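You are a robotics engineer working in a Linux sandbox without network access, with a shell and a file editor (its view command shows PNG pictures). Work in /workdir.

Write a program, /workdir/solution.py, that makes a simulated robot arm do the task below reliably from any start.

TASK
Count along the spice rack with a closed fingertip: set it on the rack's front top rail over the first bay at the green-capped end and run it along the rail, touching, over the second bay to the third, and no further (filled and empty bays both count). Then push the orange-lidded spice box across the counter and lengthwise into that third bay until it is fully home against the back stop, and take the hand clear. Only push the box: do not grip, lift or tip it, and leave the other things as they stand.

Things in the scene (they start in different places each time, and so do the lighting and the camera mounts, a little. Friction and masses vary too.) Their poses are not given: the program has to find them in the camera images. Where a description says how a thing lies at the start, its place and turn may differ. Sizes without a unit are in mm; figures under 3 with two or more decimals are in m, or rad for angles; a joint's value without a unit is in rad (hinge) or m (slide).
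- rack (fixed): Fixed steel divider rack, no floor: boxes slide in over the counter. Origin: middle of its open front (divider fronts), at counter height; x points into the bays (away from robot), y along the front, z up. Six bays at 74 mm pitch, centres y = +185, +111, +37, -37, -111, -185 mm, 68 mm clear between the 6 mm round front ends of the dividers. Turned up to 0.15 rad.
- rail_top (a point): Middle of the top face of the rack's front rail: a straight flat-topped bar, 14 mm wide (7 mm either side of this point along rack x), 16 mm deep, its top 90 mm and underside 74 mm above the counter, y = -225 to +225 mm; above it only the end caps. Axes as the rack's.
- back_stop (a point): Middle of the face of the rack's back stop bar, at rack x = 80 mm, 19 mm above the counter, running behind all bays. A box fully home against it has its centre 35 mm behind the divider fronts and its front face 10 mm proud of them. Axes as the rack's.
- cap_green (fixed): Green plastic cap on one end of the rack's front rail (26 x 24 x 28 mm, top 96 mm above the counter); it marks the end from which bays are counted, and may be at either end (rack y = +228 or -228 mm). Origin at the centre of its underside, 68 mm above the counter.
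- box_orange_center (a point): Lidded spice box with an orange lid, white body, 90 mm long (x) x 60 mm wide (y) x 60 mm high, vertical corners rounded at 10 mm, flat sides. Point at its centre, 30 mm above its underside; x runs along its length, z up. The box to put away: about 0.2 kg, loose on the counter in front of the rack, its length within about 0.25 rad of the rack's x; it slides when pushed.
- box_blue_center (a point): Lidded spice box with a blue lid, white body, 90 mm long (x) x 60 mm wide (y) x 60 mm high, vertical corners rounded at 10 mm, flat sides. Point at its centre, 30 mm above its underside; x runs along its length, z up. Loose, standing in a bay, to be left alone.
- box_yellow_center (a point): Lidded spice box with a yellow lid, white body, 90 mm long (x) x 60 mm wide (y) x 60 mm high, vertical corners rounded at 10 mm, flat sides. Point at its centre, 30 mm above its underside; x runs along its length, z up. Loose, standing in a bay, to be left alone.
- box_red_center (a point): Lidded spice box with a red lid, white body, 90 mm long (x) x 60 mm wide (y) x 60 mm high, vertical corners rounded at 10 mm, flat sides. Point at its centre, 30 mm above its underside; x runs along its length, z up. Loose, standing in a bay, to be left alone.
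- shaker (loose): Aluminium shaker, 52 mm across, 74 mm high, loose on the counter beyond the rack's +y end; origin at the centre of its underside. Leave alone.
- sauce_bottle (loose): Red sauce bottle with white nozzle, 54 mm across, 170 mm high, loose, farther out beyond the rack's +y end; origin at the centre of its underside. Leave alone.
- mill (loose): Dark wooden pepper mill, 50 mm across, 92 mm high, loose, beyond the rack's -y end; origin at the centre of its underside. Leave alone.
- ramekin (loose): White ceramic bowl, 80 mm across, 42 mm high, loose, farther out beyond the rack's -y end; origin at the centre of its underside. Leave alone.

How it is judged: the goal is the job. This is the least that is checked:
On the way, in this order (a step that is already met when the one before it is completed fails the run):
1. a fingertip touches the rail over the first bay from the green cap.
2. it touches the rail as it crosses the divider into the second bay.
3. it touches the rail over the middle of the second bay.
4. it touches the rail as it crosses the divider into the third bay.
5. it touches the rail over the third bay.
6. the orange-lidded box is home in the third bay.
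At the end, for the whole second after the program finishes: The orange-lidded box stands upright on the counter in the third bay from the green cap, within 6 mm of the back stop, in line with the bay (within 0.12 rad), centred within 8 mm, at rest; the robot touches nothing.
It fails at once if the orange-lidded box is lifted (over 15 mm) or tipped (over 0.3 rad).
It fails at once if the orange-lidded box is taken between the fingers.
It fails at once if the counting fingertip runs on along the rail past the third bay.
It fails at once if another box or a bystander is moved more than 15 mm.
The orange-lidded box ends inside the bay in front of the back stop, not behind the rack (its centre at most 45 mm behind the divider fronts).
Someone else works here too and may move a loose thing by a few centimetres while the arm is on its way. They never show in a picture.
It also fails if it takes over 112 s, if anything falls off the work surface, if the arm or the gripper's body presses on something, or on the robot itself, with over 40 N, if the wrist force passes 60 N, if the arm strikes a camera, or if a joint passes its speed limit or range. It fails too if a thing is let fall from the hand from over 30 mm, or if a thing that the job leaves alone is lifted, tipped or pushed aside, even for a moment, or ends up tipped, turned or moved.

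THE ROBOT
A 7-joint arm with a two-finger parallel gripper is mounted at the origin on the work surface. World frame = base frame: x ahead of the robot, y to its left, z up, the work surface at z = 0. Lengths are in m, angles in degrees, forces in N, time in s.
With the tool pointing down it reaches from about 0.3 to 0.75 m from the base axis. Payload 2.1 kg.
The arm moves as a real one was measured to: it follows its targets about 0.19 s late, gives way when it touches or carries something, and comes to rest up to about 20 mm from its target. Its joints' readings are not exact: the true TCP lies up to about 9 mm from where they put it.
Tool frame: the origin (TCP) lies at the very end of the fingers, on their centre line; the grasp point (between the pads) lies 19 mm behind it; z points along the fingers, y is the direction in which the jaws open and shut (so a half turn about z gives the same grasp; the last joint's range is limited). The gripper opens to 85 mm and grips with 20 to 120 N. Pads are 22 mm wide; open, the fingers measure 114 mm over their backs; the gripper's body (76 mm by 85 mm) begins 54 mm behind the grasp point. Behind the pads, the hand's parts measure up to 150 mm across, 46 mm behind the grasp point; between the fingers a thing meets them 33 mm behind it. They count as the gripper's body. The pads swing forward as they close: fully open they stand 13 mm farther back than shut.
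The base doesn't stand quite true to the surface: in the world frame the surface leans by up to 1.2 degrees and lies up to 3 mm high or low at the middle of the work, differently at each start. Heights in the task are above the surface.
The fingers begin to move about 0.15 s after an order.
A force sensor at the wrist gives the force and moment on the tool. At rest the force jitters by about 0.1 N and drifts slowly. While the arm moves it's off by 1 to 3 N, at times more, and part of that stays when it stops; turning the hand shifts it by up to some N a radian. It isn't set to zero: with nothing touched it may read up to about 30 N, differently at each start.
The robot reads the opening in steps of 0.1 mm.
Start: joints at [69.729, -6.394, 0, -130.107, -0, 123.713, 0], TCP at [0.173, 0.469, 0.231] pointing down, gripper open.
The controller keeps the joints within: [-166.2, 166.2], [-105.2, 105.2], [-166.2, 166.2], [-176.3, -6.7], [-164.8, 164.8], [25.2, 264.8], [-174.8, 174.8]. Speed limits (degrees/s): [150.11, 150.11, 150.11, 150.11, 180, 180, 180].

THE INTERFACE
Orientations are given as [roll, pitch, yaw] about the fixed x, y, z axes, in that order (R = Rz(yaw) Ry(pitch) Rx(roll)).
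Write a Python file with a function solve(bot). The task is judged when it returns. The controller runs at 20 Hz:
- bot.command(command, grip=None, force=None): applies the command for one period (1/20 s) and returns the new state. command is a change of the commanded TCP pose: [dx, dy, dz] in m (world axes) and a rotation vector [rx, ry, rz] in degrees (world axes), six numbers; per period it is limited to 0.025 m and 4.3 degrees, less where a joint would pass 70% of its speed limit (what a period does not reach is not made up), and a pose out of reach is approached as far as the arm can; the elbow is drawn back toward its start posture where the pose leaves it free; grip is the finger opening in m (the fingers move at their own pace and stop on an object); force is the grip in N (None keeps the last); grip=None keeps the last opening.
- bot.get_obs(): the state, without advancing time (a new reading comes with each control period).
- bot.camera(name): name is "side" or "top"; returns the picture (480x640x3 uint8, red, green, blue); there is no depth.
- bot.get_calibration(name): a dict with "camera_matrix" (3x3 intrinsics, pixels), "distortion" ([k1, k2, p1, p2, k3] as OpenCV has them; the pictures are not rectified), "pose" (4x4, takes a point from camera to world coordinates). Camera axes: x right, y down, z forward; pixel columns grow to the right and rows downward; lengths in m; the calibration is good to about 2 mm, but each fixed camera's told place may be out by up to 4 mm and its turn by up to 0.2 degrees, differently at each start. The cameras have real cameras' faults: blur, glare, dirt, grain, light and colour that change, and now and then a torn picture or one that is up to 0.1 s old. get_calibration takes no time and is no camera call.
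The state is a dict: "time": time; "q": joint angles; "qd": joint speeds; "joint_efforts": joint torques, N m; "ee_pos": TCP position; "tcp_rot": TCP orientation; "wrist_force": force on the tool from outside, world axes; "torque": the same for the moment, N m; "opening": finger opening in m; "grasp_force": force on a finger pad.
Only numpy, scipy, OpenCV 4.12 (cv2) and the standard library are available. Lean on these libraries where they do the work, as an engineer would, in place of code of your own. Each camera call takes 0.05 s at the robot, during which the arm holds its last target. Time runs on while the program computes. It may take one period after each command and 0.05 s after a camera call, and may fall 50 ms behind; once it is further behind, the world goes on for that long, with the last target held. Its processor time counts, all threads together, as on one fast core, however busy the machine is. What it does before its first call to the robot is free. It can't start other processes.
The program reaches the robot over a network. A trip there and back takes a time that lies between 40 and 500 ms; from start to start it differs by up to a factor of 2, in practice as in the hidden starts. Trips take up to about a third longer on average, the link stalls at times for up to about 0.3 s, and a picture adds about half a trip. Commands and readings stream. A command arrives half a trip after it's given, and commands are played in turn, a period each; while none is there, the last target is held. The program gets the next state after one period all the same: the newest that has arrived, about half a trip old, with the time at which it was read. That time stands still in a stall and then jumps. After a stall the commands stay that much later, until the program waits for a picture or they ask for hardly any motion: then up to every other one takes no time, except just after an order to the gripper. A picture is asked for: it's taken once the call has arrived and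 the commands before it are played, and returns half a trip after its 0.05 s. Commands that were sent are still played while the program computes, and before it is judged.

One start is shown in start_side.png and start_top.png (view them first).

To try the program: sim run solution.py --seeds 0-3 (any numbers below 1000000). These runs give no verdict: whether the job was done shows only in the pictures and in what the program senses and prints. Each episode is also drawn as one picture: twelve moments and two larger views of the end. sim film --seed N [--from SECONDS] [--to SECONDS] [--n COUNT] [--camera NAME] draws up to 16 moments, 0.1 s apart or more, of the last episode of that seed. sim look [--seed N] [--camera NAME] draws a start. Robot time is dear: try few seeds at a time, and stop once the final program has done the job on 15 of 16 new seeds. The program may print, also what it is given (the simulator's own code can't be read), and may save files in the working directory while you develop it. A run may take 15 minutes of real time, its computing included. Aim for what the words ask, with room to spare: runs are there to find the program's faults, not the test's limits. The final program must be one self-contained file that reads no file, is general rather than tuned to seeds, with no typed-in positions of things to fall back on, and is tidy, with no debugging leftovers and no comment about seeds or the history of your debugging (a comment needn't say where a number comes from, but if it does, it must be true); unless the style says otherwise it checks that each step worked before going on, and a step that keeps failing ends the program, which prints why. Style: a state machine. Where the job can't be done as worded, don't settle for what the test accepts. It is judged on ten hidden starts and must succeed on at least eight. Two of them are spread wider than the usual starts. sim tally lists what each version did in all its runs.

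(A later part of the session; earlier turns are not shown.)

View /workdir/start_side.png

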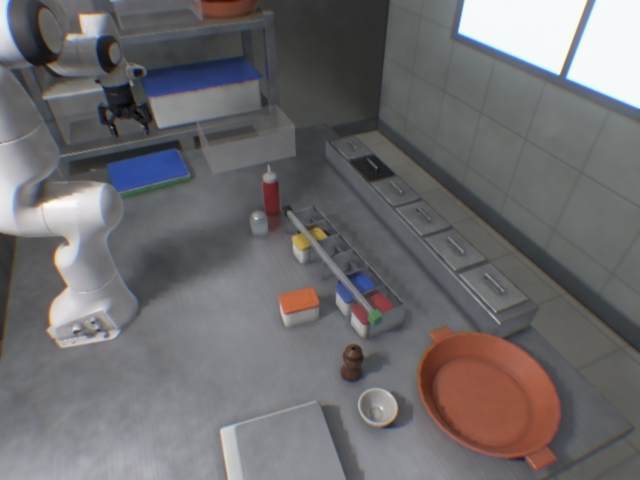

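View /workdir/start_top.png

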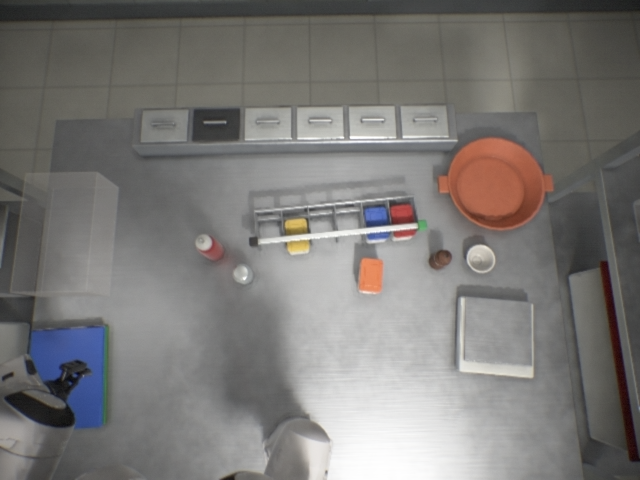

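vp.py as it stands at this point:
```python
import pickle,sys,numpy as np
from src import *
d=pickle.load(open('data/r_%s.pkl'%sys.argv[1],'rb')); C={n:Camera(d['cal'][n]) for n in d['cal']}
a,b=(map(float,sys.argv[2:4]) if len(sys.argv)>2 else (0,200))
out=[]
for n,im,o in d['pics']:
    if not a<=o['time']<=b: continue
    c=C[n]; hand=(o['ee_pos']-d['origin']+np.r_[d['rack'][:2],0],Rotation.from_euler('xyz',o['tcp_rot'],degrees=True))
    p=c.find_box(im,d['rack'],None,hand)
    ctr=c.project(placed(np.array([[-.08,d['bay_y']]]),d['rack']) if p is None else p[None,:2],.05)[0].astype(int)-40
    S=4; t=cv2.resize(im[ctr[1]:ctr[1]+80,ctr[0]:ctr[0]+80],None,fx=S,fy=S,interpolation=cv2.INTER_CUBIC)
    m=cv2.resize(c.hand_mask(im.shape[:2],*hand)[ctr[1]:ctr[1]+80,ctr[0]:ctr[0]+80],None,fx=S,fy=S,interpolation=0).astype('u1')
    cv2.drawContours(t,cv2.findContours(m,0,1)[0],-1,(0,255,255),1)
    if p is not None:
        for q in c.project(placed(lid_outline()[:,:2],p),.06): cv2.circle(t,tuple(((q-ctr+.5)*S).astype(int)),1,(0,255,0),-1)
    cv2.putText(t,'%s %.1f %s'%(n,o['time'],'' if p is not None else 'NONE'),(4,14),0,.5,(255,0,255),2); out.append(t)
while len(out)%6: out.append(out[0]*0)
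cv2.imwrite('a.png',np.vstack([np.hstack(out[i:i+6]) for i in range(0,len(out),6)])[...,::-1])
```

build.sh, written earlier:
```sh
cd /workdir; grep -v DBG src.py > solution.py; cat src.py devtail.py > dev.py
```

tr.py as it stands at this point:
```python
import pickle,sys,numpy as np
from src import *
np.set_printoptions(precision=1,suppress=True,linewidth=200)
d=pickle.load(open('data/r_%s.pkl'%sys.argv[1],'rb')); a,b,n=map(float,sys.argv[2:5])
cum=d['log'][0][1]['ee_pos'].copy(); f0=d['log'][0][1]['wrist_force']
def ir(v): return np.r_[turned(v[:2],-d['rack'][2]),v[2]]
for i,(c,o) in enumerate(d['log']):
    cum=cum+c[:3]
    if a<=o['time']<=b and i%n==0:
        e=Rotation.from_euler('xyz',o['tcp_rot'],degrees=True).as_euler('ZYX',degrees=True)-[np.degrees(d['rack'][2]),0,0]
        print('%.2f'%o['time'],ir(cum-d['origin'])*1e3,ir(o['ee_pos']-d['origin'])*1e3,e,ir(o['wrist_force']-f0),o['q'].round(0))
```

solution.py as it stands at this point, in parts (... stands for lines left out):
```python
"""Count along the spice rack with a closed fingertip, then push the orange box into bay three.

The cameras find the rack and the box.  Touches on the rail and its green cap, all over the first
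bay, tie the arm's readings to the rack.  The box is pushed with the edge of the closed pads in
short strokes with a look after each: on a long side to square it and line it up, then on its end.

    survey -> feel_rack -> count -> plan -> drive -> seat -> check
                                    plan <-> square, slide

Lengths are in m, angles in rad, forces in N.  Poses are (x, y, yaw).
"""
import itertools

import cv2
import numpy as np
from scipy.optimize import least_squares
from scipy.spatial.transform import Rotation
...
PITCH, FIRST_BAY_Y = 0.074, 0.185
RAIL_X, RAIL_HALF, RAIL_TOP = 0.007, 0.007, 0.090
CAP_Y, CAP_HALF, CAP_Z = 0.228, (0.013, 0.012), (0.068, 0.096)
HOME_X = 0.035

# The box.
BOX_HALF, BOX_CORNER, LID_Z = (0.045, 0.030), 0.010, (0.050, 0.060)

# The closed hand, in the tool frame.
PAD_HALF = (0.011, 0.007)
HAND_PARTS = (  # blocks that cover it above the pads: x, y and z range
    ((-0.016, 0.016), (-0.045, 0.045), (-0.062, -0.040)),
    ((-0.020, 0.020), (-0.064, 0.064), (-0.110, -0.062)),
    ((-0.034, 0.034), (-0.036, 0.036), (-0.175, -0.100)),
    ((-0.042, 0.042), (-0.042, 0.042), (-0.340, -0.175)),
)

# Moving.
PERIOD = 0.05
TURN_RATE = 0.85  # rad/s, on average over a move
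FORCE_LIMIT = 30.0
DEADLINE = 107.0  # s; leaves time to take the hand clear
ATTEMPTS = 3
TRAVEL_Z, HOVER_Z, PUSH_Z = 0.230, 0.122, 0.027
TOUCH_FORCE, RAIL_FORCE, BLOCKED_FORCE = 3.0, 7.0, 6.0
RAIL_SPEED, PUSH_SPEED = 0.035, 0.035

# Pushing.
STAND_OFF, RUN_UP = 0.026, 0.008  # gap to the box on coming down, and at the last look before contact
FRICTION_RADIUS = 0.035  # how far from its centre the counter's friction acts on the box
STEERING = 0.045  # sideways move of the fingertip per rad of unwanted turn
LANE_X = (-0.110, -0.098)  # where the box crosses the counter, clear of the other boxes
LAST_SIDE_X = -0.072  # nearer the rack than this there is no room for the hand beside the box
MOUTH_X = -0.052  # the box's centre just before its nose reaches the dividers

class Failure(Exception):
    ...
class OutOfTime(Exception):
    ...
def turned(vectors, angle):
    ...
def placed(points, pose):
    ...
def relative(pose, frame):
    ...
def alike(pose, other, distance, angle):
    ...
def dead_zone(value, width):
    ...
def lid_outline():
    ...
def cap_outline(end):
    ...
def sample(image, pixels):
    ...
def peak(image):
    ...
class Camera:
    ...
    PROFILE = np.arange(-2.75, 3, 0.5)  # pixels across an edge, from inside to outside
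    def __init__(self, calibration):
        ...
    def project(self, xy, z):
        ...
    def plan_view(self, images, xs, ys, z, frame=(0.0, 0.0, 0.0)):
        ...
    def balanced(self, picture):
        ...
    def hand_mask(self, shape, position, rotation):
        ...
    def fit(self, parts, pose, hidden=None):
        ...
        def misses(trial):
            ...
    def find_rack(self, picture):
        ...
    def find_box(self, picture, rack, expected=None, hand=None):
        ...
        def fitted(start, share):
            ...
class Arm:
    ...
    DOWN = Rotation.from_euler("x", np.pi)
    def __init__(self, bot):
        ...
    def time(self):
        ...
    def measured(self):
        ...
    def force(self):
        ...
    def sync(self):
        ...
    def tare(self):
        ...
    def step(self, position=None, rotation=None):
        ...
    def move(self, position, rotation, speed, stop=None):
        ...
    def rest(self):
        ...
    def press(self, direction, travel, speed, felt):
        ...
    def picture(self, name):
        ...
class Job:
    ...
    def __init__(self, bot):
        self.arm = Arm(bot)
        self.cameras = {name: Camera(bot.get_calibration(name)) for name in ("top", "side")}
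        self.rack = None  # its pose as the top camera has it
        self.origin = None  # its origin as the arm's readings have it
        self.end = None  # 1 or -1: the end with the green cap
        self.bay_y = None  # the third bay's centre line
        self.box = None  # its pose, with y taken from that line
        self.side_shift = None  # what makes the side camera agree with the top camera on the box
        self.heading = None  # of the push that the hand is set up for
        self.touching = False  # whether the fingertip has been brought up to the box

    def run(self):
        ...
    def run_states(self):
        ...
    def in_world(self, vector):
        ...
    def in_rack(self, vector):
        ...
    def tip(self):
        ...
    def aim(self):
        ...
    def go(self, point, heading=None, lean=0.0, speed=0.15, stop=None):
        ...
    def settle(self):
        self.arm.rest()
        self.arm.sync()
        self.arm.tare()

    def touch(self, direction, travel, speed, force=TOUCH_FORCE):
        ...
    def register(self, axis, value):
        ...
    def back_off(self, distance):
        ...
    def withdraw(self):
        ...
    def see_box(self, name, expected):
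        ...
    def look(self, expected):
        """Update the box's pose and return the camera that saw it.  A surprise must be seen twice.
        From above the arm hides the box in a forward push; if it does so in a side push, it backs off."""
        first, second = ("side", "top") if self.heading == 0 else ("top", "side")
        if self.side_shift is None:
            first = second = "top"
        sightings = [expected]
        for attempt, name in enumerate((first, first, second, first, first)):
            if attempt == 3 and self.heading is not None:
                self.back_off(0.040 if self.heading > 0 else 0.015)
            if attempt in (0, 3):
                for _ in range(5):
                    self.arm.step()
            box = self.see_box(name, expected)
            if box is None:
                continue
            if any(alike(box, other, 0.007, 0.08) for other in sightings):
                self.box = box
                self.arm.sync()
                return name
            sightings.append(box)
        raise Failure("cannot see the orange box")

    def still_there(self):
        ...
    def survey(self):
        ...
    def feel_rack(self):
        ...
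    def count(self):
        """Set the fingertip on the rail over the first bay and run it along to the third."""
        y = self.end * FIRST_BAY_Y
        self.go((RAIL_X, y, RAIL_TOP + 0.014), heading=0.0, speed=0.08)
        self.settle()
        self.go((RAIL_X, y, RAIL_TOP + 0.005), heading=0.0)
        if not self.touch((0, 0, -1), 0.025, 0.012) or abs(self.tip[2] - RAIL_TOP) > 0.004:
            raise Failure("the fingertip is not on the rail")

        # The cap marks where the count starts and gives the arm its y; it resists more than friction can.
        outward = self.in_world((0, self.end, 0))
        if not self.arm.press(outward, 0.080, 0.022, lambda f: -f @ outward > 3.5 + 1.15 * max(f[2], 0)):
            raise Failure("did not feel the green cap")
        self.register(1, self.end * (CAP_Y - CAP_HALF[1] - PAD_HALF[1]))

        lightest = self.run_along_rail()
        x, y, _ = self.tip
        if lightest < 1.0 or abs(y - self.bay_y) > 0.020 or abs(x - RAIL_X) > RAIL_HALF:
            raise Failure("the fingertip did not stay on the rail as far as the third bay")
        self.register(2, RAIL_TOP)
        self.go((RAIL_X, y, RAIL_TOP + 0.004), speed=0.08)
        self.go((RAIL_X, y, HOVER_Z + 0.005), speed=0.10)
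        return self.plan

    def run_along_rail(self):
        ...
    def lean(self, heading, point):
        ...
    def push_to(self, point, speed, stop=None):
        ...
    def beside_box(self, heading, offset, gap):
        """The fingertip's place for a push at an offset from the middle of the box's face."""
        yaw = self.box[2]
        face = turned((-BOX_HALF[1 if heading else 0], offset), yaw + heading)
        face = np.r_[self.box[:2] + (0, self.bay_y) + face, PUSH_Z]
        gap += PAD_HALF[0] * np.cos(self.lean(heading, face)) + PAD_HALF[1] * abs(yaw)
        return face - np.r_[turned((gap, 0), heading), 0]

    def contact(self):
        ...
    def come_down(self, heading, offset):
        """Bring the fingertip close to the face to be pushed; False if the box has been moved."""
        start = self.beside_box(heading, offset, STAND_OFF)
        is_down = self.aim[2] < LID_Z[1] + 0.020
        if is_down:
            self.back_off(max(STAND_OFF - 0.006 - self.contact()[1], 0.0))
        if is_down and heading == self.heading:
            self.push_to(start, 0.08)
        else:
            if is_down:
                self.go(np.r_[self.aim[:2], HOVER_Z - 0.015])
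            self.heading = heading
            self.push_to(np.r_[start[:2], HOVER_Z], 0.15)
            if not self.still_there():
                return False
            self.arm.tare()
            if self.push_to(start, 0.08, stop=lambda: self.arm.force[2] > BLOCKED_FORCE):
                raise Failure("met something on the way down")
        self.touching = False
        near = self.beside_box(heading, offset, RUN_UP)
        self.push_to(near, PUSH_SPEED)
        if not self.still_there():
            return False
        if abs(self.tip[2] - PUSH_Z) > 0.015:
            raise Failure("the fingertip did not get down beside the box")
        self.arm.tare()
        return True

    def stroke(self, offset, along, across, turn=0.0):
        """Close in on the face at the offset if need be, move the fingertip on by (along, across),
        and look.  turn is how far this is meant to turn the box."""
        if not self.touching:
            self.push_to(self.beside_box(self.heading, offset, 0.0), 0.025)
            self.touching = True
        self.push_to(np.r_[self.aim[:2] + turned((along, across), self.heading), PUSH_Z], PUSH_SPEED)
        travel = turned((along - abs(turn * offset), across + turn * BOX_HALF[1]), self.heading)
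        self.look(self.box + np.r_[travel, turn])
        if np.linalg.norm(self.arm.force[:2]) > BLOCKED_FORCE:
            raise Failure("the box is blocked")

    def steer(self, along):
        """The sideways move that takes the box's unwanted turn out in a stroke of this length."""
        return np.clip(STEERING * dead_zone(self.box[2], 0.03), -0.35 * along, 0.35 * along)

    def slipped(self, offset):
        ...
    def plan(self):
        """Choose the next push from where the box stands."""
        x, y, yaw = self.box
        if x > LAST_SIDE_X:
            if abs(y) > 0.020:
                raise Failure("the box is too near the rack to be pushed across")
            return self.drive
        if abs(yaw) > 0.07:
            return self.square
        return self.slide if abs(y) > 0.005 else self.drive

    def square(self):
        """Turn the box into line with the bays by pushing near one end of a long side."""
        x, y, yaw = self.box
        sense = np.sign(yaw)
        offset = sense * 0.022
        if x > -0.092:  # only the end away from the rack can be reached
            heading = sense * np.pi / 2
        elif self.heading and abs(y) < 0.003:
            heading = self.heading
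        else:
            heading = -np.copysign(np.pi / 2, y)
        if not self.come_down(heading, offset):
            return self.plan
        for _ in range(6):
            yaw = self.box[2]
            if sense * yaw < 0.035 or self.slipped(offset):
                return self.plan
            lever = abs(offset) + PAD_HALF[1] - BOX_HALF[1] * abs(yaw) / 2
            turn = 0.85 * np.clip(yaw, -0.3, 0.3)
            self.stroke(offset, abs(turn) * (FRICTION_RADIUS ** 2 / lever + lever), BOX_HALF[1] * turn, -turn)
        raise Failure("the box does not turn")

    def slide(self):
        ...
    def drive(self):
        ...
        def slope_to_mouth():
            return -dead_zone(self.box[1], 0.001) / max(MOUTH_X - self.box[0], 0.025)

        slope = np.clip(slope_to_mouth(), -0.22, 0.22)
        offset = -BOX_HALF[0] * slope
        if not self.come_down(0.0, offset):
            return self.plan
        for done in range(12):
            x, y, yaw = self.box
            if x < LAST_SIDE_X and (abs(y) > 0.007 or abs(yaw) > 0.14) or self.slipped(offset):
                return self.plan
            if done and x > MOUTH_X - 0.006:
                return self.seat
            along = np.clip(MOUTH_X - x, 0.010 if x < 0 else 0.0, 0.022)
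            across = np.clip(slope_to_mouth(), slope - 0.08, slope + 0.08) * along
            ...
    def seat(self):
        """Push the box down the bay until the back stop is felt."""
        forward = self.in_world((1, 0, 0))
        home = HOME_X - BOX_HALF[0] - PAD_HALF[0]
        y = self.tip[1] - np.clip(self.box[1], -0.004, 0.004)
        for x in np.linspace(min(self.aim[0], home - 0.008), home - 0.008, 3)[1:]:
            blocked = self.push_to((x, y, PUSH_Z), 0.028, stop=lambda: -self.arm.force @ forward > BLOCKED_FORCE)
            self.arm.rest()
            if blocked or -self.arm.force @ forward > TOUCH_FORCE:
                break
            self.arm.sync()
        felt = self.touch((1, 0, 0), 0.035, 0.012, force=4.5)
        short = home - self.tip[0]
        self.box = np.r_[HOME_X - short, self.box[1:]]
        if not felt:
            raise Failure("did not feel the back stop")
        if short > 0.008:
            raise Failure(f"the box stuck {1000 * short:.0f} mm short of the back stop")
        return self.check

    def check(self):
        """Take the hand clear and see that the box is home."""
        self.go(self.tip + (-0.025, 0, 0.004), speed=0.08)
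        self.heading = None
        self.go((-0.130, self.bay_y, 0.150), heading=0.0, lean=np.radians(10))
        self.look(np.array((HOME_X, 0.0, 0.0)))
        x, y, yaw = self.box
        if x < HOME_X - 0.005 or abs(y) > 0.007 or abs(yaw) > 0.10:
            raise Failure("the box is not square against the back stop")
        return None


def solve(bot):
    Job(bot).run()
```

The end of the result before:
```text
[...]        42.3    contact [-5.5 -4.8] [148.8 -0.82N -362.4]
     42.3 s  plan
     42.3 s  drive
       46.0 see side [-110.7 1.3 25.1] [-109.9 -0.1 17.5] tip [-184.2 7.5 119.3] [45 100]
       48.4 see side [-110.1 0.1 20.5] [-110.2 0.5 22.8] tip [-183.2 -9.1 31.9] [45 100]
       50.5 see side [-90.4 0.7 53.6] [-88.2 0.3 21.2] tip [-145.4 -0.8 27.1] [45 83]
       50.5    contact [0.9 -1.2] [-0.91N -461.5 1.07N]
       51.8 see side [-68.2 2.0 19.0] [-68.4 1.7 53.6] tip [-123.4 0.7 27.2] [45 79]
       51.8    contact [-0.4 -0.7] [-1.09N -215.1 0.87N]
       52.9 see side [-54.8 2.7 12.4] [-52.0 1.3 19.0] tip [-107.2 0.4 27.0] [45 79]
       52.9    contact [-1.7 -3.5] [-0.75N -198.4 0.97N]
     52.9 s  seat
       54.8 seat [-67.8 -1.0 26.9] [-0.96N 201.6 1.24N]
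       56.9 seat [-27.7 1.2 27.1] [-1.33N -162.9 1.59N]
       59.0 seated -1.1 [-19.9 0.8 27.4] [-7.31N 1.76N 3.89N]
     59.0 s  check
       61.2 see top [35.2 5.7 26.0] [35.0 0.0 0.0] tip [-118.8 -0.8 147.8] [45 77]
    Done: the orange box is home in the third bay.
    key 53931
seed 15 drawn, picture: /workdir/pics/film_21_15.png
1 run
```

```bash
cd /workdir; cat > vp.py <<'E'
import pickle,sys,numpy as np
from src import *
out=[]
for spec in sys.argv[1:]:
  k,a,b=(spec.split(':')+['0','200'])[:3]; a,b=float(a),float(b)
  d=pickle.load(open('data/r_%s.pkl'%k,'rb')); C={n:Camera(d['cal'][n]) for n in d['cal']}; last=None
  for n,im,o in d['pics']:
    c=C[n]; hand=(o['ee_pos']-d['origin']+np.r_[d['rack'][:2],0],Rotation.from_euler('xyz',o['tcp_rot'],degrees=True))
    p=c.find_box(im,d['rack'],last,hand)
    if p is not None: last=p
    if not a<=o['time']<=b: continue
    ctr=c.project(last[None,:2],.05)[0].astype(int)-40
    S=4; t=cv2.resize(im[ctr[1]:ctr[1]+80,ctr[0]:ctr[0]+80],None,fx=S,fy=S,interpolation=cv2.INTER_CUBIC)
    if p is not None:
        for q in c.project(placed(lid_outline()[:,:2],p),.06): cv2.circle(t,tuple(((q-ctr+.5)*S).astype(int)),1,(0,255,0),-1)
    cv2.putText(t,'%s %s %.1f %s'%(k,n,o['time'],'' if p is not None else 'NONE'),(4,14),0,.5,(255,0,255),2); out.append(t)
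while len(out)%6: out.append(out[0]*0)
cv2.imwrite('a.png',np.vstack([np.hstack(out[i:i+6]) for i in range(0,len(out),6)])[...,::-1])
E
python3 vp.py 53931:30:70 8002:48:70 20418:41:70; python3 tr.py 20418 18 25 4
```

View /workdir/a.png

```text
18.12 [   8.  -173.    88.5] [   6.2 -171.9   93.6] [   0.     0.  -179.8] [ 0.  -0.2  0. ] [ -12.   19.   -0. -119.    0.  138.  -21.]
18.32 [   8.  -173.    86.1] [   5.8 -171.7   91.3] [   0.     0.2 -179.7] [-0.1  0.  -0.1] [ -12.   19.   -0. -119.    0.  138.  -21.]
18.51 [   8.  -173.    83.7] [   5.6 -171.7   90.3] [   0.     0.3 -179.7] [-0.8  0.1  0.6] [ -12.   20.   -0. -119.    0.  138.  -21.]
18.69 [   8.  -173.    81.3] [   5.5 -171.6   90.2] [   0.     0.3 -179.7] [-0.8  0.2  2.3] [ -12.   20.   -0. -119.    0.  138.  -21.]
18.88 [   8.  -173.    78.9] [   5.5 -171.6   90.2] [  -0.     0.3 -179.7] [-1.2  0.3  3.3] [ -12.   20.   -0. -119.    0.  138.  -21.]
19.02 [   8.  -173.    78.9] [   5.5 -171.6   90.2] [  -0.     0.3 -179.7] [-1.3  0.3  4.5] [ -12.   20.   -0. -119.    0.  138.  -21.]
19.28 [   8.  -173.    78.9] [   5.5 -171.6   90.1] [  -0.     0.3 -179.7] [-1.5  0.5  5.9] [ -12.   20.   -0. -119.    0.  138.  -21.]
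19.43 [   8.  -173.    78.9] [   5.4 -171.7   90.1] [  -0.     0.3 -179.7] [-1.6  0.5  6.8] [ -12.   20.   -0. -119.    0.  138.  -21.]
19.63 [   8.  -177.4   78.9] [   5.5 -171.7   90.1] [  -0.     0.3 -179.7] [-1.6  0.5  6.7] [ -12.   20.   -0. -119.    0.  138.  -21.]
19.91 [   8.  -181.8   78.9] [   5.5 -171.6   90.1] [  -0.     0.3 -179.7] [-1.6  0.4  6.7] [ -12.   20.   -0. -119.    0.  138.  -21.]
20.11 [   8.  -186.2   78.9] [   5.5 -171.7   90.1] [  -0.     0.3 -179.7] [-2.2  0.7  7.1] [ -12.   20.   -0. -119.    0.  138.  -21.]
20.27 [   8.  -190.6   78.9] [   5.5 -171.8   90.1] [  -0.     0.3 -179.7] [-2.8  2.3  7.7] [ -12.   20.   -0. -119.    0.  138.  -21.]
20.48 [   8.  -195.    78.9] [   5.5 -171.9   90.1] [  -0.     0.3 -179.7] [-3.2  3.6  7.9] [ -12.   20.   -0. -119.    0.  138.  -21.]
20.70 [   8.  -199.4   78.9] [   5.5 -172.1   90.1] [  -0.1    0.3 -179.7] [-3.4  5.9  8.6] [ -12.   20.   -0. -119.    0.  138.  -21.]
20.89 [   8.  -203.8   78.9] [   5.5 -172.3   90.1] [  -0.1    0.4 -179.7] [-3.5  7.7  8.5] [ -12.   20.   -0. -119.    0.  138.  -21.]
21.12 [   8.  -208.2   78.9] [   5.9 -173.6   90.1] [  -0.2    0.5 -179.6] [-2.1  7.   6.8] [ -13.   20.   -0. -118.    0.  137.  -21.]
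21.27 [   8.  -212.6   78.9] [   7.  -177.7   90.1] [  -0.5    0.4 -179.7] [-2.1  8.2  8. ] [ -13.   20.   -0. -118.    0.  137.  -21.]
21.48 [   8.  -217.    78.9] [   8.4 -183.2   90.1] [  -1.     0.3 -179.7] [-2.   7.8  8. ] [ -13.   21.   -0. -117.    0.  137.  -21.]
21.70 [   8.  -221.4   78.9] [   9.4 -187.7   90. ] [  -1.2    0.2 -179.8] [-1.7  7.1  7.8] [ -14.   21.   -0. -117.    0.  137.  -21.]
21.92 [   8.  -225.8   78.9] [  10.1 -192.5   90.1] [  -1.3    0.1 -179.8] [-1.5  7.9  8.1] [ -14.   21.   -0. -116.    0.  137.  -21.]
22.12 [   8.  -230.2   78.9] [  10.7 -196.9   90.1] [  -1.3    0.1 -179.8] [-0.6  5.3  5. ] [ -14.   21.   -0. -116.    0.  137.  -22.]
22.30 [   8.  -234.6   78.9] [  11.2 -201.1   90.1] [  -1.3    0.1 -179.8] [-0.4  5.2  5.4] [ -15.   22.   -0. -115.    0.  137.  -22.]
22.51 [   8.  -239.    78.9] [  11.5 -205.8   90. ] [  -1.3    0.  -179.9] [-1.  10.1 10.5] [ -15.   22.   -0. -115.    0.  137.  -22.]
22.71 [   8.  -243.4   78.9] [  11.7 -208.2   90.1] [  -1.2    0.1 -179.8] [-0.2  9.5  6.3] [ -15.   22.   -0. -115.    0.  137.  -23.]
22.87 [   8.  -247.8   78.9] [  11.6 -208.4   90.1] [  -1.1    0.3 -179.7] [-0.6 11.1  7.9] [ -15.   22.   -0. -114.    0.  136.  -23.]
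23.00 [   8.  -252.2   78.9] [  11.6 -208.5   90.1] [  -1.     0.4 -179.7] [-0.9 12.6  8.6] [ -15.   22.   -0. -114.    0.  136.  -23.]
23.25 [   8.  -252.2   78.9] [  11.5 -208.7   90.1] [  -0.8    0.6 -179.4] [-1.  14.8  8.8] [ -15.   23.   -0. -114.    1.  136.  -23.]
23.40 [   8.  -252.2   78.9] [  11.5 -208.9   90.1] [  -0.8    0.7 -179.2] [-1.1 16.   9. ] [ -16.   23.   -0. -114.    1.  135.  -23.]
23.70 [   7.6 -247.    79. ] [  11.5 -209.    90.1] [  -0.7    0.9 -178.8] [-1.3 18.   9.2] [ -16.   23.   -0. -113.    1.  135.  -24.]
23.91 [   7.  -240.    79.3] [  11.5 -209.    90.1] [  -0.7    1.  -178.7] [-1.4 17.8  9.4] [ -16.   23.    0. -113.    1.  135.  -24.]
24.12 [   6.5 -233.    79.5] [  11.5 -209.    90.1] [  -0.7    1.  -178.7] [-1.9 16.5  9.4] [ -16.   23.    0. -113.    1.  135.  -24.]
24.31 [   5.9 -226.    79.8] [  11.5 -208.8   90.1] [  -0.7    1.  -178.7] [-2.9 14.6  9.8] [ -16.   23.    0. -113.    1.  135.  -24.]
24.48 [   5.4 -219.    80.1] [  11.6 -208.6   90.1] [  -0.7    1.  -178.7] [-3.6 12.8 10.1] [ -16.   23.    0. -113.    1.  135.  -24.]
24.64 [   4.8 -212.    80.4] [  11.6 -208.5   90. ] [  -0.7    1.  -178.7] [-4.1 10.9 10.9] [ -16.   23.    0. -113.    1.  135.  -24.]
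24.88 [   4.3 -205.    80.8] [  11.5 -208.2   90. ] [  -0.6    1.  -178.7] [-3.1  7.5 10.5] [ -16.   23.    0. -113.    1.  135.  -24.]
```

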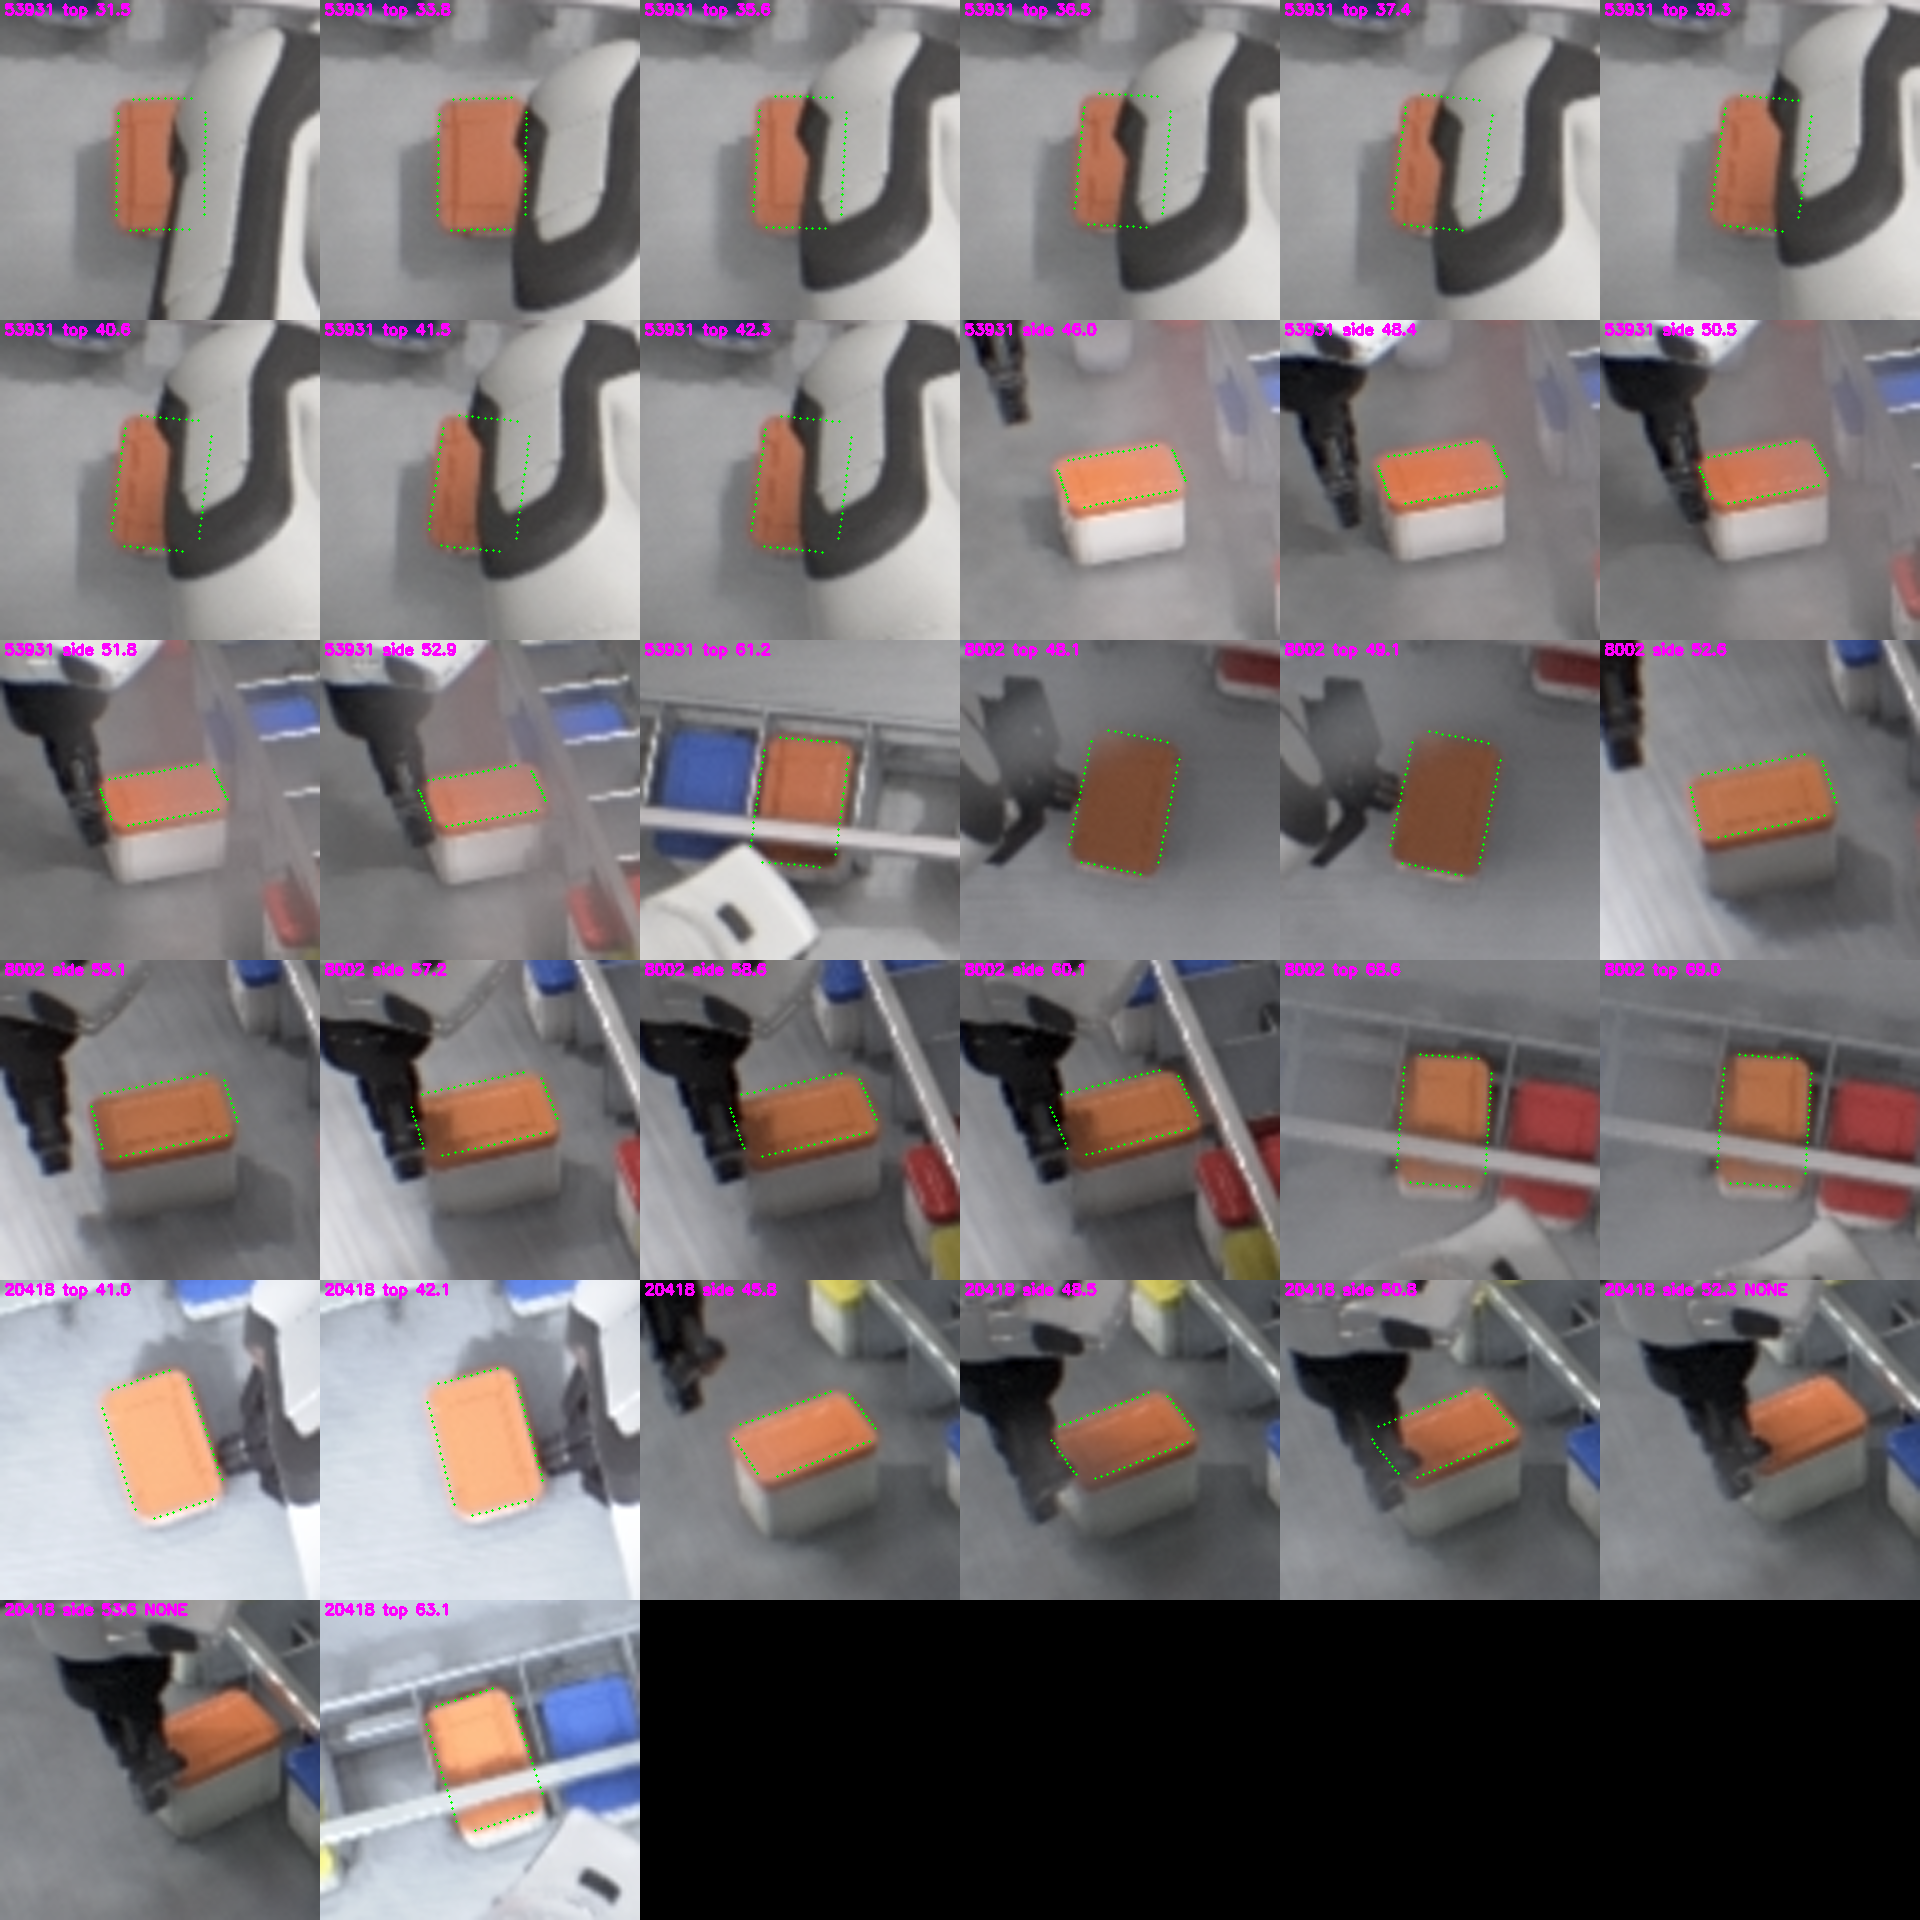

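```bash
cd /workdir; python3 - <<'E'
s=open('src.py').read()
def rep(a,b):
    global s
    assert s.count(a)==1,(a,s.count(a)); s=s.replace(a,b)
rep("""                                    plan <-> square, slide
""","""                                    plan <-> square, slide    check <-> straighten
""")
rep("""PAD_HALF = (0.011, 0.007)
""","""PAD_HALF = (0.011, 0.007)
PAD_GIVE = 0.002  # by the readings, the pads go this far into what they push
""")
rep("self.end * (CAP_Y - CAP_HALF[1] - PAD_HALF[1]))","self.end * (CAP_Y - CAP_HALF[1] - PAD_HALF[1] + PAD_GIVE))")
rep("+ PAD_HALF[1] * abs(yaw)\n","+ PAD_HALF[1] * abs(yaw) - PAD_GIVE\n")
rep("home = HOME_X - BOX_HALF[0] - PAD_HALF[0]\n","home = HOME_X - BOX_HALF[0] - PAD_HALF[0] + PAD_GIVE\n")
rep("""                self.box = box
                self.arm.sync()
""","""                self.box = box
""")
rep("""            self.arm.tare()
            if self.push_to(start""","""            if np.linalg.norm(self.tip - self.aim) > 0.015:
                self.settle()
            self.arm.tare()
            if self.push_to(start""")
rep("""        near = self.beside_box(heading, offset, RUN_UP)
        self.push_to(near, PUSH_SPEED)
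        if not self.still_there():
            return False
        if abs(self.tip[2] - PUSH_Z) > 0.015:
            raise Failure("the fingertip did not get down beside the box")
        self.arm.tare()
        return True
""","""        self.push_to(self.beside_box(heading, offset, RUN_UP), PUSH_SPEED)
        if not self.still_there():
            return False
        self.arm.sync()
        self.arm.tare()
        if abs(self.contact()[0] - offset) > 0.003 or abs(self.tip[2] - PUSH_Z) > 0.007:
            self.push_to(self.beside_box(heading, offset, 0.6 * RUN_UP), PUSH_SPEED)
            self.settle()
        if abs(self.tip[2] - PUSH_Z) > 0.012:
            raise Failure("the fingertip did not get down beside the box")
        return True
""")
rep("STAND_OFF, RUN_UP = 0.026, 0.008","STAND_OFF, RUN_UP = 0.028, 0.012")
rep("""        self.look(self.box + np.r_[travel, turn])
        DBG("   contact", self.contact(), self.arm.force)
        if np.linalg.norm(self.arm.force[:2]) > BLOCKED_FORCE:
            raise Failure("the box is blocked")
""","""        before = self.box
        self.look(before + np.r_[travel, turn])
        DBG("   contact", self.contact(), self.arm.force)
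        if np.linalg.norm(self.arm.force[:2]) > BLOCKED_FORCE:
            raise Failure("the box is blocked")
        self.arm.sync()

        # A box that has just been pushed sideways lies against the fingertip, which refines the arm's y.
        gap = self.contact()[1]
        if self.heading and self.touching and abs(self.box[1] - before[1]) > 0.002 and abs(gap) < 0.010:
            self.origin -= self.in_world((0, 0.6 * np.sign(self.heading) * gap, 0))
""")
rep("dead_zone(self.box[2], 0.03)","dead_zone(self.box[2], 0.025)")
rep("slope - 0.08, slope + 0.08","slope - 0.06, slope + 0.06")
rep("y = self.tip[1] - np.clip(self.box[1], -0.004, 0.004)","y = self.tip[1]")
rep("""        x, y, yaw = self.box
        if x > LAST_SIDE_X:
""","""        x, y, yaw = self.box
        if x > 0:
            return self.check
        if x > LAST_SIDE_X:
""")
rep("along = np.clip(MOUTH_X - x, 0.010 if x < 0 else 0.0, 0.022)","along = np.clip(MOUTH_X - x, 0.010, 0.022)")
a=s.index("    def check(self):"); b=s.index("def solve")
s=s[:a]+'''    def check(self):
        """Take the hand clear and see that the box is home and square."""
        if self.heading is not None:
            self.go(self.tip + (-0.025, 0, 0.004), speed=0.08)
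            self.heading = None
        self.go((-0.140, self.bay_y, 0.150), heading=0.0, lean=np.radians(10))
        self.look(self.box)
        x, y, yaw = self.box
        home = x > HOME_X - 0.004 and abs(y) < 0.0075
        if self.straightenings < 2 and self.arm.time < DEADLINE - 16 and not (home and abs(yaw) < 0.06):
            return self.straighten if x > 0 else self.plan
        if not home or abs(yaw) > 0.11:
            raise Failure("the box is not square against the back stop")
        return None

    def straighten(self):
        """Press a box that is in its bay against the back stop, and swing its tail into line."""
        self.straightenings += 1
        self.heading = 0.0
        start = self.beside_box(0.0, 0.0, STAND_OFF)
        self.push_to(np.r_[start[:2], HOVER_Z], 0.15)
        self.push_to(start, 0.08)
        self.push_to(self.beside_box(0.0, 0.0, RUN_UP), PUSH_SPEED)
        self.settle()
        self.push_to(self.beside_box(0.0, 0.0, 0.002), PUSH_SPEED)
        if not self.touch((1, 0, 0), 0.060, 0.014, force=4.5):
            raise Failure("did not feel the back stop")
        y = self.tip[1] + np.clip(1.8 * BOX_HALF[0] * self.box[2], -0.010, 0.010)
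        for _ in range(3):
            self.go(self.aim + (0, y - self.tip[1], 0), speed=0.02)
            self.arm.rest()
            DBG("swing", y - self.tip[1], self.arm.force)
            if abs(y - self.tip[1]) < 0.0015:
                break
        self.box = np.array((HOME_X, 0.0, 0.0))
        return self.check


'''+s[b:]
rep("""brought up to the box
""","""brought up to the box
        self.straightenings = 0
""")
rep("""        self.box = np.r_[HOME_X - short, self.box[1:]]
""","""        self.box = np.array((HOME_X - short, self.box[1], 0.0))
""")
open('src.py','w').write(s)
E
sh build.sh; sim run dev.py --seeds 0-1; sim run dev.py --seeds 3-4
```

```text
seed 0: ran (70.12 s, 0.19 s of it while the program computed)
  peaks (forces smoothed over 0.04 s; joint_speed as a share of its limit): {'wrist_N': 18.54, 'joint_speed': 0.57}
  printed:
      0.0 s  survey
       1.0 survey [526.6 -67.8 -149.5] -1 [-95.7 162.5 78.2] 211.1
       1.4 see side [-96.1 163.3 117.3] [-95.7 162.5 78.2] tip [-429.4 514.9 228.6] [45 98]
      5.1 s  feel_rack
     15.0 s  count
       22.4 origin [-0.7 -6.3 1.9] [1.22N 16.53N 8.78N]
       30.0 count [7.0 -30.9 91.3] 6.42N
     30.7 s  plan
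     30.7 s  square
       33.5 see top [-95.7 162.5 73.1] [-95.7 162.5 78.2] tip [-75.8 231.5 119.0] [45 100]
       36.0 see top [-95.3 162.0 69.1] [-95.7 162.5 73.1] tip [-74.7 213.9 27.5] [45 100]
       37.5 see top [-96.0 158.1 22.0] [-95.3 159.1 10.4] tip [-72.4 199.5 26.3] [45 100]
       37.5    contact [24.3 2.2] [198.8 -113.9 -295.9]
     37.5 s  plan
     37.5 s  slide
       39.3 see top [-95.8 157.7 5.1] [-96.0 158.1 22.0] tip [-93.1 209.0 24.2] [45 100]
       41.3 see top [-98.4 135.1 5.4] [-98.0 132.7 5.1] tip [-93.2 174.7 25.2] [45 100]
       41.3    contact [5.4 1.4] [399.5 122.9 -562.5]
       43.1 see top [-104.0 100.3 6.3] [-101.5 100.1 5.4] tip [-100.5 138.0 29.9] [45 100]
       43.1    contact [3.7 -0.1] [174.3 88.9 -259.0]
       44.9 see top [-104.9 64.5 -15.7] [-107.1 65.3 6.3] tip [-101.3 102.3 27.6] [45 94]
       44.9    contact [3.2 -0.0] [52.5 288.6 442.7]
       46.7 see top [-109.0 27.0 -21.2] [-108.0 29.5 -15.7] tip [-105.5 65.2 27.2] [45 98]
       46.7    contact [2.9 0.4] [216.7 -84.8 -220.9]
       48.2 see top [-110.9 2.5 -22.3] [-111.1 3.0 -21.2] tip [-107.5 40.5 26.9] [45 100]
       48.2    contact [2.7 0.2] [446.5 110.1 -170.0]
       49.1 see top [-110.9 -0.2 -26.4] [-111.1 0.0 -22.3] tip [-107.6 37.3 26.9] [45 100]
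       49.1    contact [2.5 -0.3] [260.3 204.6 233.8]
     49.1 s  plan
     49.1 s  drive
       52.8 see side [-111.4 -0.7 -53.8] [-110.9 -0.2 -26.4] tip [-193.8 -6.2 125.0] [45 100]
       55.1 see side [-109.6 0.1 -55.7] [-111.1 -0.4 -45.6] tip [-185.6 1.2 32.7] [45 100]
       57.4 see side [-91.9 -0.1 -26.1] [-88.5 -1.5 -52.7] tip [-143.5 3.7 26.5] [45 75]
       57.4    contact [2.6 -2.5] [-422.1 0.76N 549.1]
       58.8 see side [-70.3 -0.2 -28.2] [-69.9 -0.1 -26.1] tip [-121.7 3.4 27.0] [45 75]
       58.8    contact [2.3 -2.7] [-468.2 0.73N 572.0]
       60.1 see side [-52.7 -0.4 -34.4] [-52.0 -0.3 -28.2] tip [-103.5 2.9 27.0] [45 72]
       60.1    contact [1.7 -3.3] [-293.3 213.3 0.77N]
     60.1 s  seat
       62.1 seat [-65.7 2.7 26.8] [-252.9 275.5 689.9]
       64.1 seat [-26.7 1.8 26.6] [-489.2 336.7 586.7]
       66.3 seated -1.8 [-17.2 1.6 26.5] [-7.65N 1.30N 4.58N]
     66.3 s  check
       68.6 see top [36.1 -1.1 -1.0] [36.8 -0.4 0.0] tip [-126.8 2.3 150.5] [45 87]
    Done: the orange box is home in the third bay.
    key 8002
seed 1: ran (65.07 s, 0.18 s of it while the program computed)
  peaks (forces smoothed over 0.04 s; joint_speed as a share of its limit): {'wrist_N': 20.01, 'joint_speed': 0.58}
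  printed:
      0.0 s  survey
       1.1 survey [539.9 53.0 137.3] -1 [-105.7 -20.0 229.9] 266.7
       1.6 see side [-103.6 -23.5 229.0] [-105.7 -20.0 229.9] tip [-306.5 499.0 228.6] [45 100]
      4.9 s  feel_rack
     15.6 s  count
       23.5 origin [3.4 -9.7 0.4] [-3.21N 16.77N 9.10N]
       31.2 count [7.1 -34.1 89.8] 6.40N
     31.9 s  plan
     31.9 s  square
       34.8 see top [-105.3 -20.4 232.4] [-105.7 -20.0 229.9] tip [-117.5 -96.0 120.7] [45 100]
       37.3 see top [-105.4 -20.4 234.2] [-105.3 -20.4 232.4] tip [-120.7 -77.1 28.4] [45 100]
       39.3 see top [-104.6 -13.9 175.0] [-105.4 -10.1 35.1] tip [-122.4 -52.6 25.3] [45 100]
       39.8 see top [-104.5 -13.6 171.4] [-105.4 -10.1 35.1] tip [-122.4 -52.5 25.3] [45 100]
       39.8    contact [23.0 -2.8] [149.3 -608.2 297.7]
       41.1 see top [-104.1 -5.7 69.2] [-104.5 -6.2 25.7] tip [-125.3 -43.3 23.7] [45 100]
       41.1    contact [23.2 -1.3] [346.8 -527.4 422.6]
       42.2 see top [-103.9 -2.4 11.8] [-104.1 -2.8 10.4] tip [-127.5 -38.4 25.1] [45 100]
       42.2    contact [23.9 -1.3] [112.2 -562.2 -211.8]
     42.2 s  plan
     42.2 s  drive
       45.8 see side [-104.9 -0.2 -7.9] [-103.9 -2.4 11.8] tip [-187.5 2.9 129.3] [45 100]
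       48.5 see side [-105.7 -3.6 12.3] [-104.3 -1.6 -2.0] tip [-178.6 3.2 36.3] [45 79]
       51.8 see side [-84.6 -1.0 3.9] [-82.9 -1.8 8.0] tip [-138.0 -3.7 27.9] [45 59]
       51.8    contact [-2.6 -0.6] [-0.85N 195.2 179.3]
       53.4 see side [-63.0 -0.8 2.9] [-62.6 -1.0 3.9] tip [-116.2 -3.7 27.2] [45 61]
       53.4    contact [-2.8 -0.8] [-0.98N 277.8 359.8]
       54.7 see side [-53.3 -0.3 4.2] [-52.0 -0.8 2.9] tip [-105.5 -4.1 26.9] [45 61]
       54.7    contact [-3.6 -1.8] [-0.86N 129.3 358.2]
     54.7 s  seat
       56.9 seat [-66.5 -4.2 26.2] [-0.97N 198.7 -162.1]
       59.0 seat [-26.2 -4.0 26.3] [-0.77N 86.0 -657.9]
       61.1 seated -1.7 [-17.3 -4.2 26.2] [-7.35N -563.9 2.92N]
     61.1 s  check
       63.5 see top [36.5 1.7 21.1] [36.7 -0.3 0.0] tip [-128.3 0.8 149.7] [45 88]
    Done: the orange box is home in the third bay.
    key 20418
seed 0 drawn, picture: /workdir/pics/film_23_0.png
seed 1 drawn, picture: /workdir/pics/film_23_1.png
2 run
seed 3: ran (72.31 s, 0.2 s of it while the program computed)
  peaks (forces smoothed over 0.04 s; joint_speed as a share of its limit): {'wrist_N': 20.49, 'joint_speed': 0.59}
  printed:
      0.0 s  survey
       1.1 survey [549.3 -19.6 28.2] -1 [-108.5 107.9 99.8] 266.7
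       1.6 see side [-106.1 105.3 113.9] [-108.5 107.9 99.8] tip [-362.2 535.7 228.6] [45 100]
      5.2 s  feel_rack
     16.0 s  count
       23.8 origin [-1.4 -4.4 -1.1] [-1.40N 18.27N 9.38N]
       31.4 count [6.6 -35.4 90.6] 6.02N
     32.1 s  plan
     32.1 s  square
       34.9 see top [-107.8 107.7 107.3] [-108.5 107.9 99.8] tip [-82.4 180.7 117.8] [45 100]
       37.6 see top [-108.0 107.8 100.4] [-107.8 107.7 107.3] tip [-90.1 160.8 29.0] [45 100]
       39.2 see top [-107.9 102.5 32.5] [-108.0 103.5 15.1] tip [-88.0 143.5 25.9] [45 100]
       39.2    contact [20.9 2.5] [-18.7 120.3 9.9]
     39.2 s  plan
     39.2 s  slide
       41.1 see top [-108.1 102.2 1.3] [-107.9 102.5 32.5] tip [-101.4 152.9 23.6] [45 100]
       44.2 see top [-108.8 75.9 35.5] [-108.6 77.2 1.3] tip [-109.3 115.1 28.1] [45 100]
       44.2    contact [0.6 1.3] [76.6 648.3 -105.0]
       46.1 see top [-108.7 40.0 41.4] [-109.0 40.9 35.5] tip [-109.5 78.7 27.7] [45 100]
       46.1    contact [0.5 0.7] [221.6 527.5 170.5]
       48.0 see top [-107.7 4.6 43.5] [-108.7 5.0 41.4] tip [-109.1 42.9 27.4] [45 100]
       48.0    contact [-0.1 0.3] [129.4 689.2 593.6]
       49.2 see top [-107.3 -0.7 31.2] [-106.9 0.0 43.5] tip [-108.4 37.0 27.3] [45 100]
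       49.2    contact [-0.2 -0.2] [299.8 642.7 566.7]
     49.2 s  plan
     49.2 s  drive
       53.0 see side [-107.7 0.3 33.6] [-107.3 -0.7 31.2] tip [-190.3 -5.6 123.9] [45 100]
       55.6 see side [-108.4 0.4 46.6] [-107.5 -0.3 32.9] tip [-181.5 0.7 31.7] [45 79]
       58.0 see side [-91.4 -1.0 -18.6] [-85.8 0.8 42.5] tip [-140.9 -0.9 26.8] [45 64]
       58.0    contact [-0.7 -4.5] [-82.6 72.6 341.4]
       59.6 see side [-69.5 -0.4 -17.9] [-69.4 -1.0 -18.6] tip [-119.3 -1.4 27.0] [45 64]
       59.6    contact [-1.8 -4.3] [-231.7 7.4 571.1]
       61.1 see side [-53.1 0.0 -31.4] [-52.0 -0.4 -17.9] tip [-102.1 -2.0 27.1] [45 61]
       61.1    contact [-3.5 -5.3] [-263.4 56.3 0.98N]
     61.1 s  seat
       63.3 seat [-64.4 -2.3 26.8] [-244.5 99.2 666.7]
       65.4 seat [-26.1 -2.5 27.0] [-341.7 124.6 272.8]
       68.3 seated -4.4 [-14.6 -3.3 27.2] [-9.43N -120.0 5.80N]
     68.3 s  check
       70.7 see top [35.2 -1.7 -14.0] [39.4 0.0 0.0] tip [-128.7 1.4 148.2] [45 85]
    Done: the orange box is home in the third bay.
    key 30986
seed 4: ran (77.0 s, 0.13 s of it while the program computed)
  peaks (forces smoothed over 0.04 s; joint_speed as a share of its limit): {'wrist_N': 21.07, 'joint_speed': 0.55}
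  printed:
      0.0 s  survey
       1.3 survey [592.1 -28.8 -129.1] -1 [-107.5 156.8 -136.4] 300.0
       1.9 see side [-107.1 155.0 -170.8] [-107.5 156.8 -136.4] tip [-479.6 476.4 228.6] [45 100]
      5.4 s  feel_rack
     16.4 s  count
       24.5 origin [2.6 -6.3 4.2] [625.0 18.87N 9.15N]
       32.2 count [6.7 -34.8 89.1] 6.38N
     32.9 s  plan
     32.9 s  square
       35.9 see top [-107.3 156.7 -135.9] [-107.5 156.8 -136.4] tip [-119.1 231.6 117.7] [45 100]
       38.5 see top [-107.4 156.9 -144.8] [-107.3 156.7 -135.9] tip [-122.9 210.3 28.3] [45 100]
       40.2 see top [-107.0 152.5 -74.6] [-107.4 150.7 -21.7] tip [-125.7 194.0 24.0] [45 100]
       40.2    contact [-21.0 1.2] [-315.2 585.6 156.1]
       41.4 see top [-106.9 149.9 -29.4] [-107.0 149.3 -11.2] tip [-126.9 189.7 24.0] [45 100]
       41.4    contact [-20.9 0.6] [-156.0 611.3 -177.1]
     41.4 s  plan
     41.4 s  slide
       43.3 see top [-106.8 149.8 -13.9] [-106.9 149.9 -29.4] tip [-111.7 197.9 32.8] [45 100]
       46.4 see top [-105.2 126.0 10.0] [-107.4 124.8 -13.9] tip [-105.8 163.6 27.3] [45 100]
       46.4    contact [-0.3 -0.4] [-143.6 266.0 -37.4]
       48.3 see top [-104.1 92.6 -4.3] [-105.9 91.0 10.0] tip [-103.9 130.0 26.8] [45 100]
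       48.3    contact [0.1 -0.4] [172.2 433.3 -293.7]
       50.4 see top [-102.2 57.2 -17.3] [-104.9 57.6 -4.3] tip [-101.4 94.4 25.6] [45 100]
       50.4    contact [0.3 -0.5] [266.8 331.2 109.5]
       52.3 see top [-102.5 20.5 -15.2] [-102.9 22.2 -17.3] tip [-102.6 58.4 26.2] [45 100]
       52.3    contact [-0.6 0.1] [331.0 184.8 -244.7]
       53.6 see top [-102.1 2.4 -4.6] [-102.9 3.0 -15.2] tip [-102.9 40.3 26.9] [45 100]
       53.6    contact [-1.0 0.1] [455.0 290.4 162.3]
       54.7 see top [-102.3 0.9 -2.9] [-102.2 0.0 -4.6] tip [-103.0 38.0 26.9] [45 100]
       54.7    contact [-0.8 -0.6] [232.5 324.5 -210.3]
     54.7 s  plan
     54.7 s  drive
       58.5 see side [-101.6 1.0 26.2] [-102.3 0.9 -2.9] tip [-185.3 -2.0 125.0] [45 100]
       61.1 see side [-100.7 1.9 35.1] [-102.0 1.0 17.5] tip [-176.4 -0.1 32.9] [45 96]
       63.6 see side [-81.7 -0.2 41.0] [-79.5 1.4 29.8] tip [-134.5 -0.2 27.1] [45 74]
       63.6    contact [1.8 -1.5] [-180.5 52.3 689.1]
       65.1 see side [-59.2 1.8 -15.8] [-59.7 0.6 41.0] tip [-112.6 0.3 27.0] [45 75]
       65.1    contact [-2.3 -0.7] [-147.5 -195.6 649.6]
       66.2 see side [-51.8 1.3 29.3] [-49.2 1.5 -15.8] tip [-102.7 -0.1 26.9] [45 72]
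       66.2    contact [-0.1 -3.2] [-288.0 30.5 0.86N]
     66.2 s  seat
       68.4 seat [-64.5 -0.3 26.5] [-519.7 -176.2 557.2]
       70.6 seat [-24.3 -0.0 26.6] [-236.4 50.6 318.2]
       73.0 seated -1.4 [-17.6 -0.7 26.8] [-7.71N 440.0 4.50N]
     73.0 s  check
       75.5 see top [35.1 0.6 4.5] [36.4 1.3 0.0] tip [-130.5 2.2 148.4] [45 87]
    Done: the orange box is home in the third bay.
    key 28690
seed 3 drawn, picture: /workdir/pics/film_25_3.png
seed 4 drawn, picture: /workdir/pics/film_25_4.png
2 run
```

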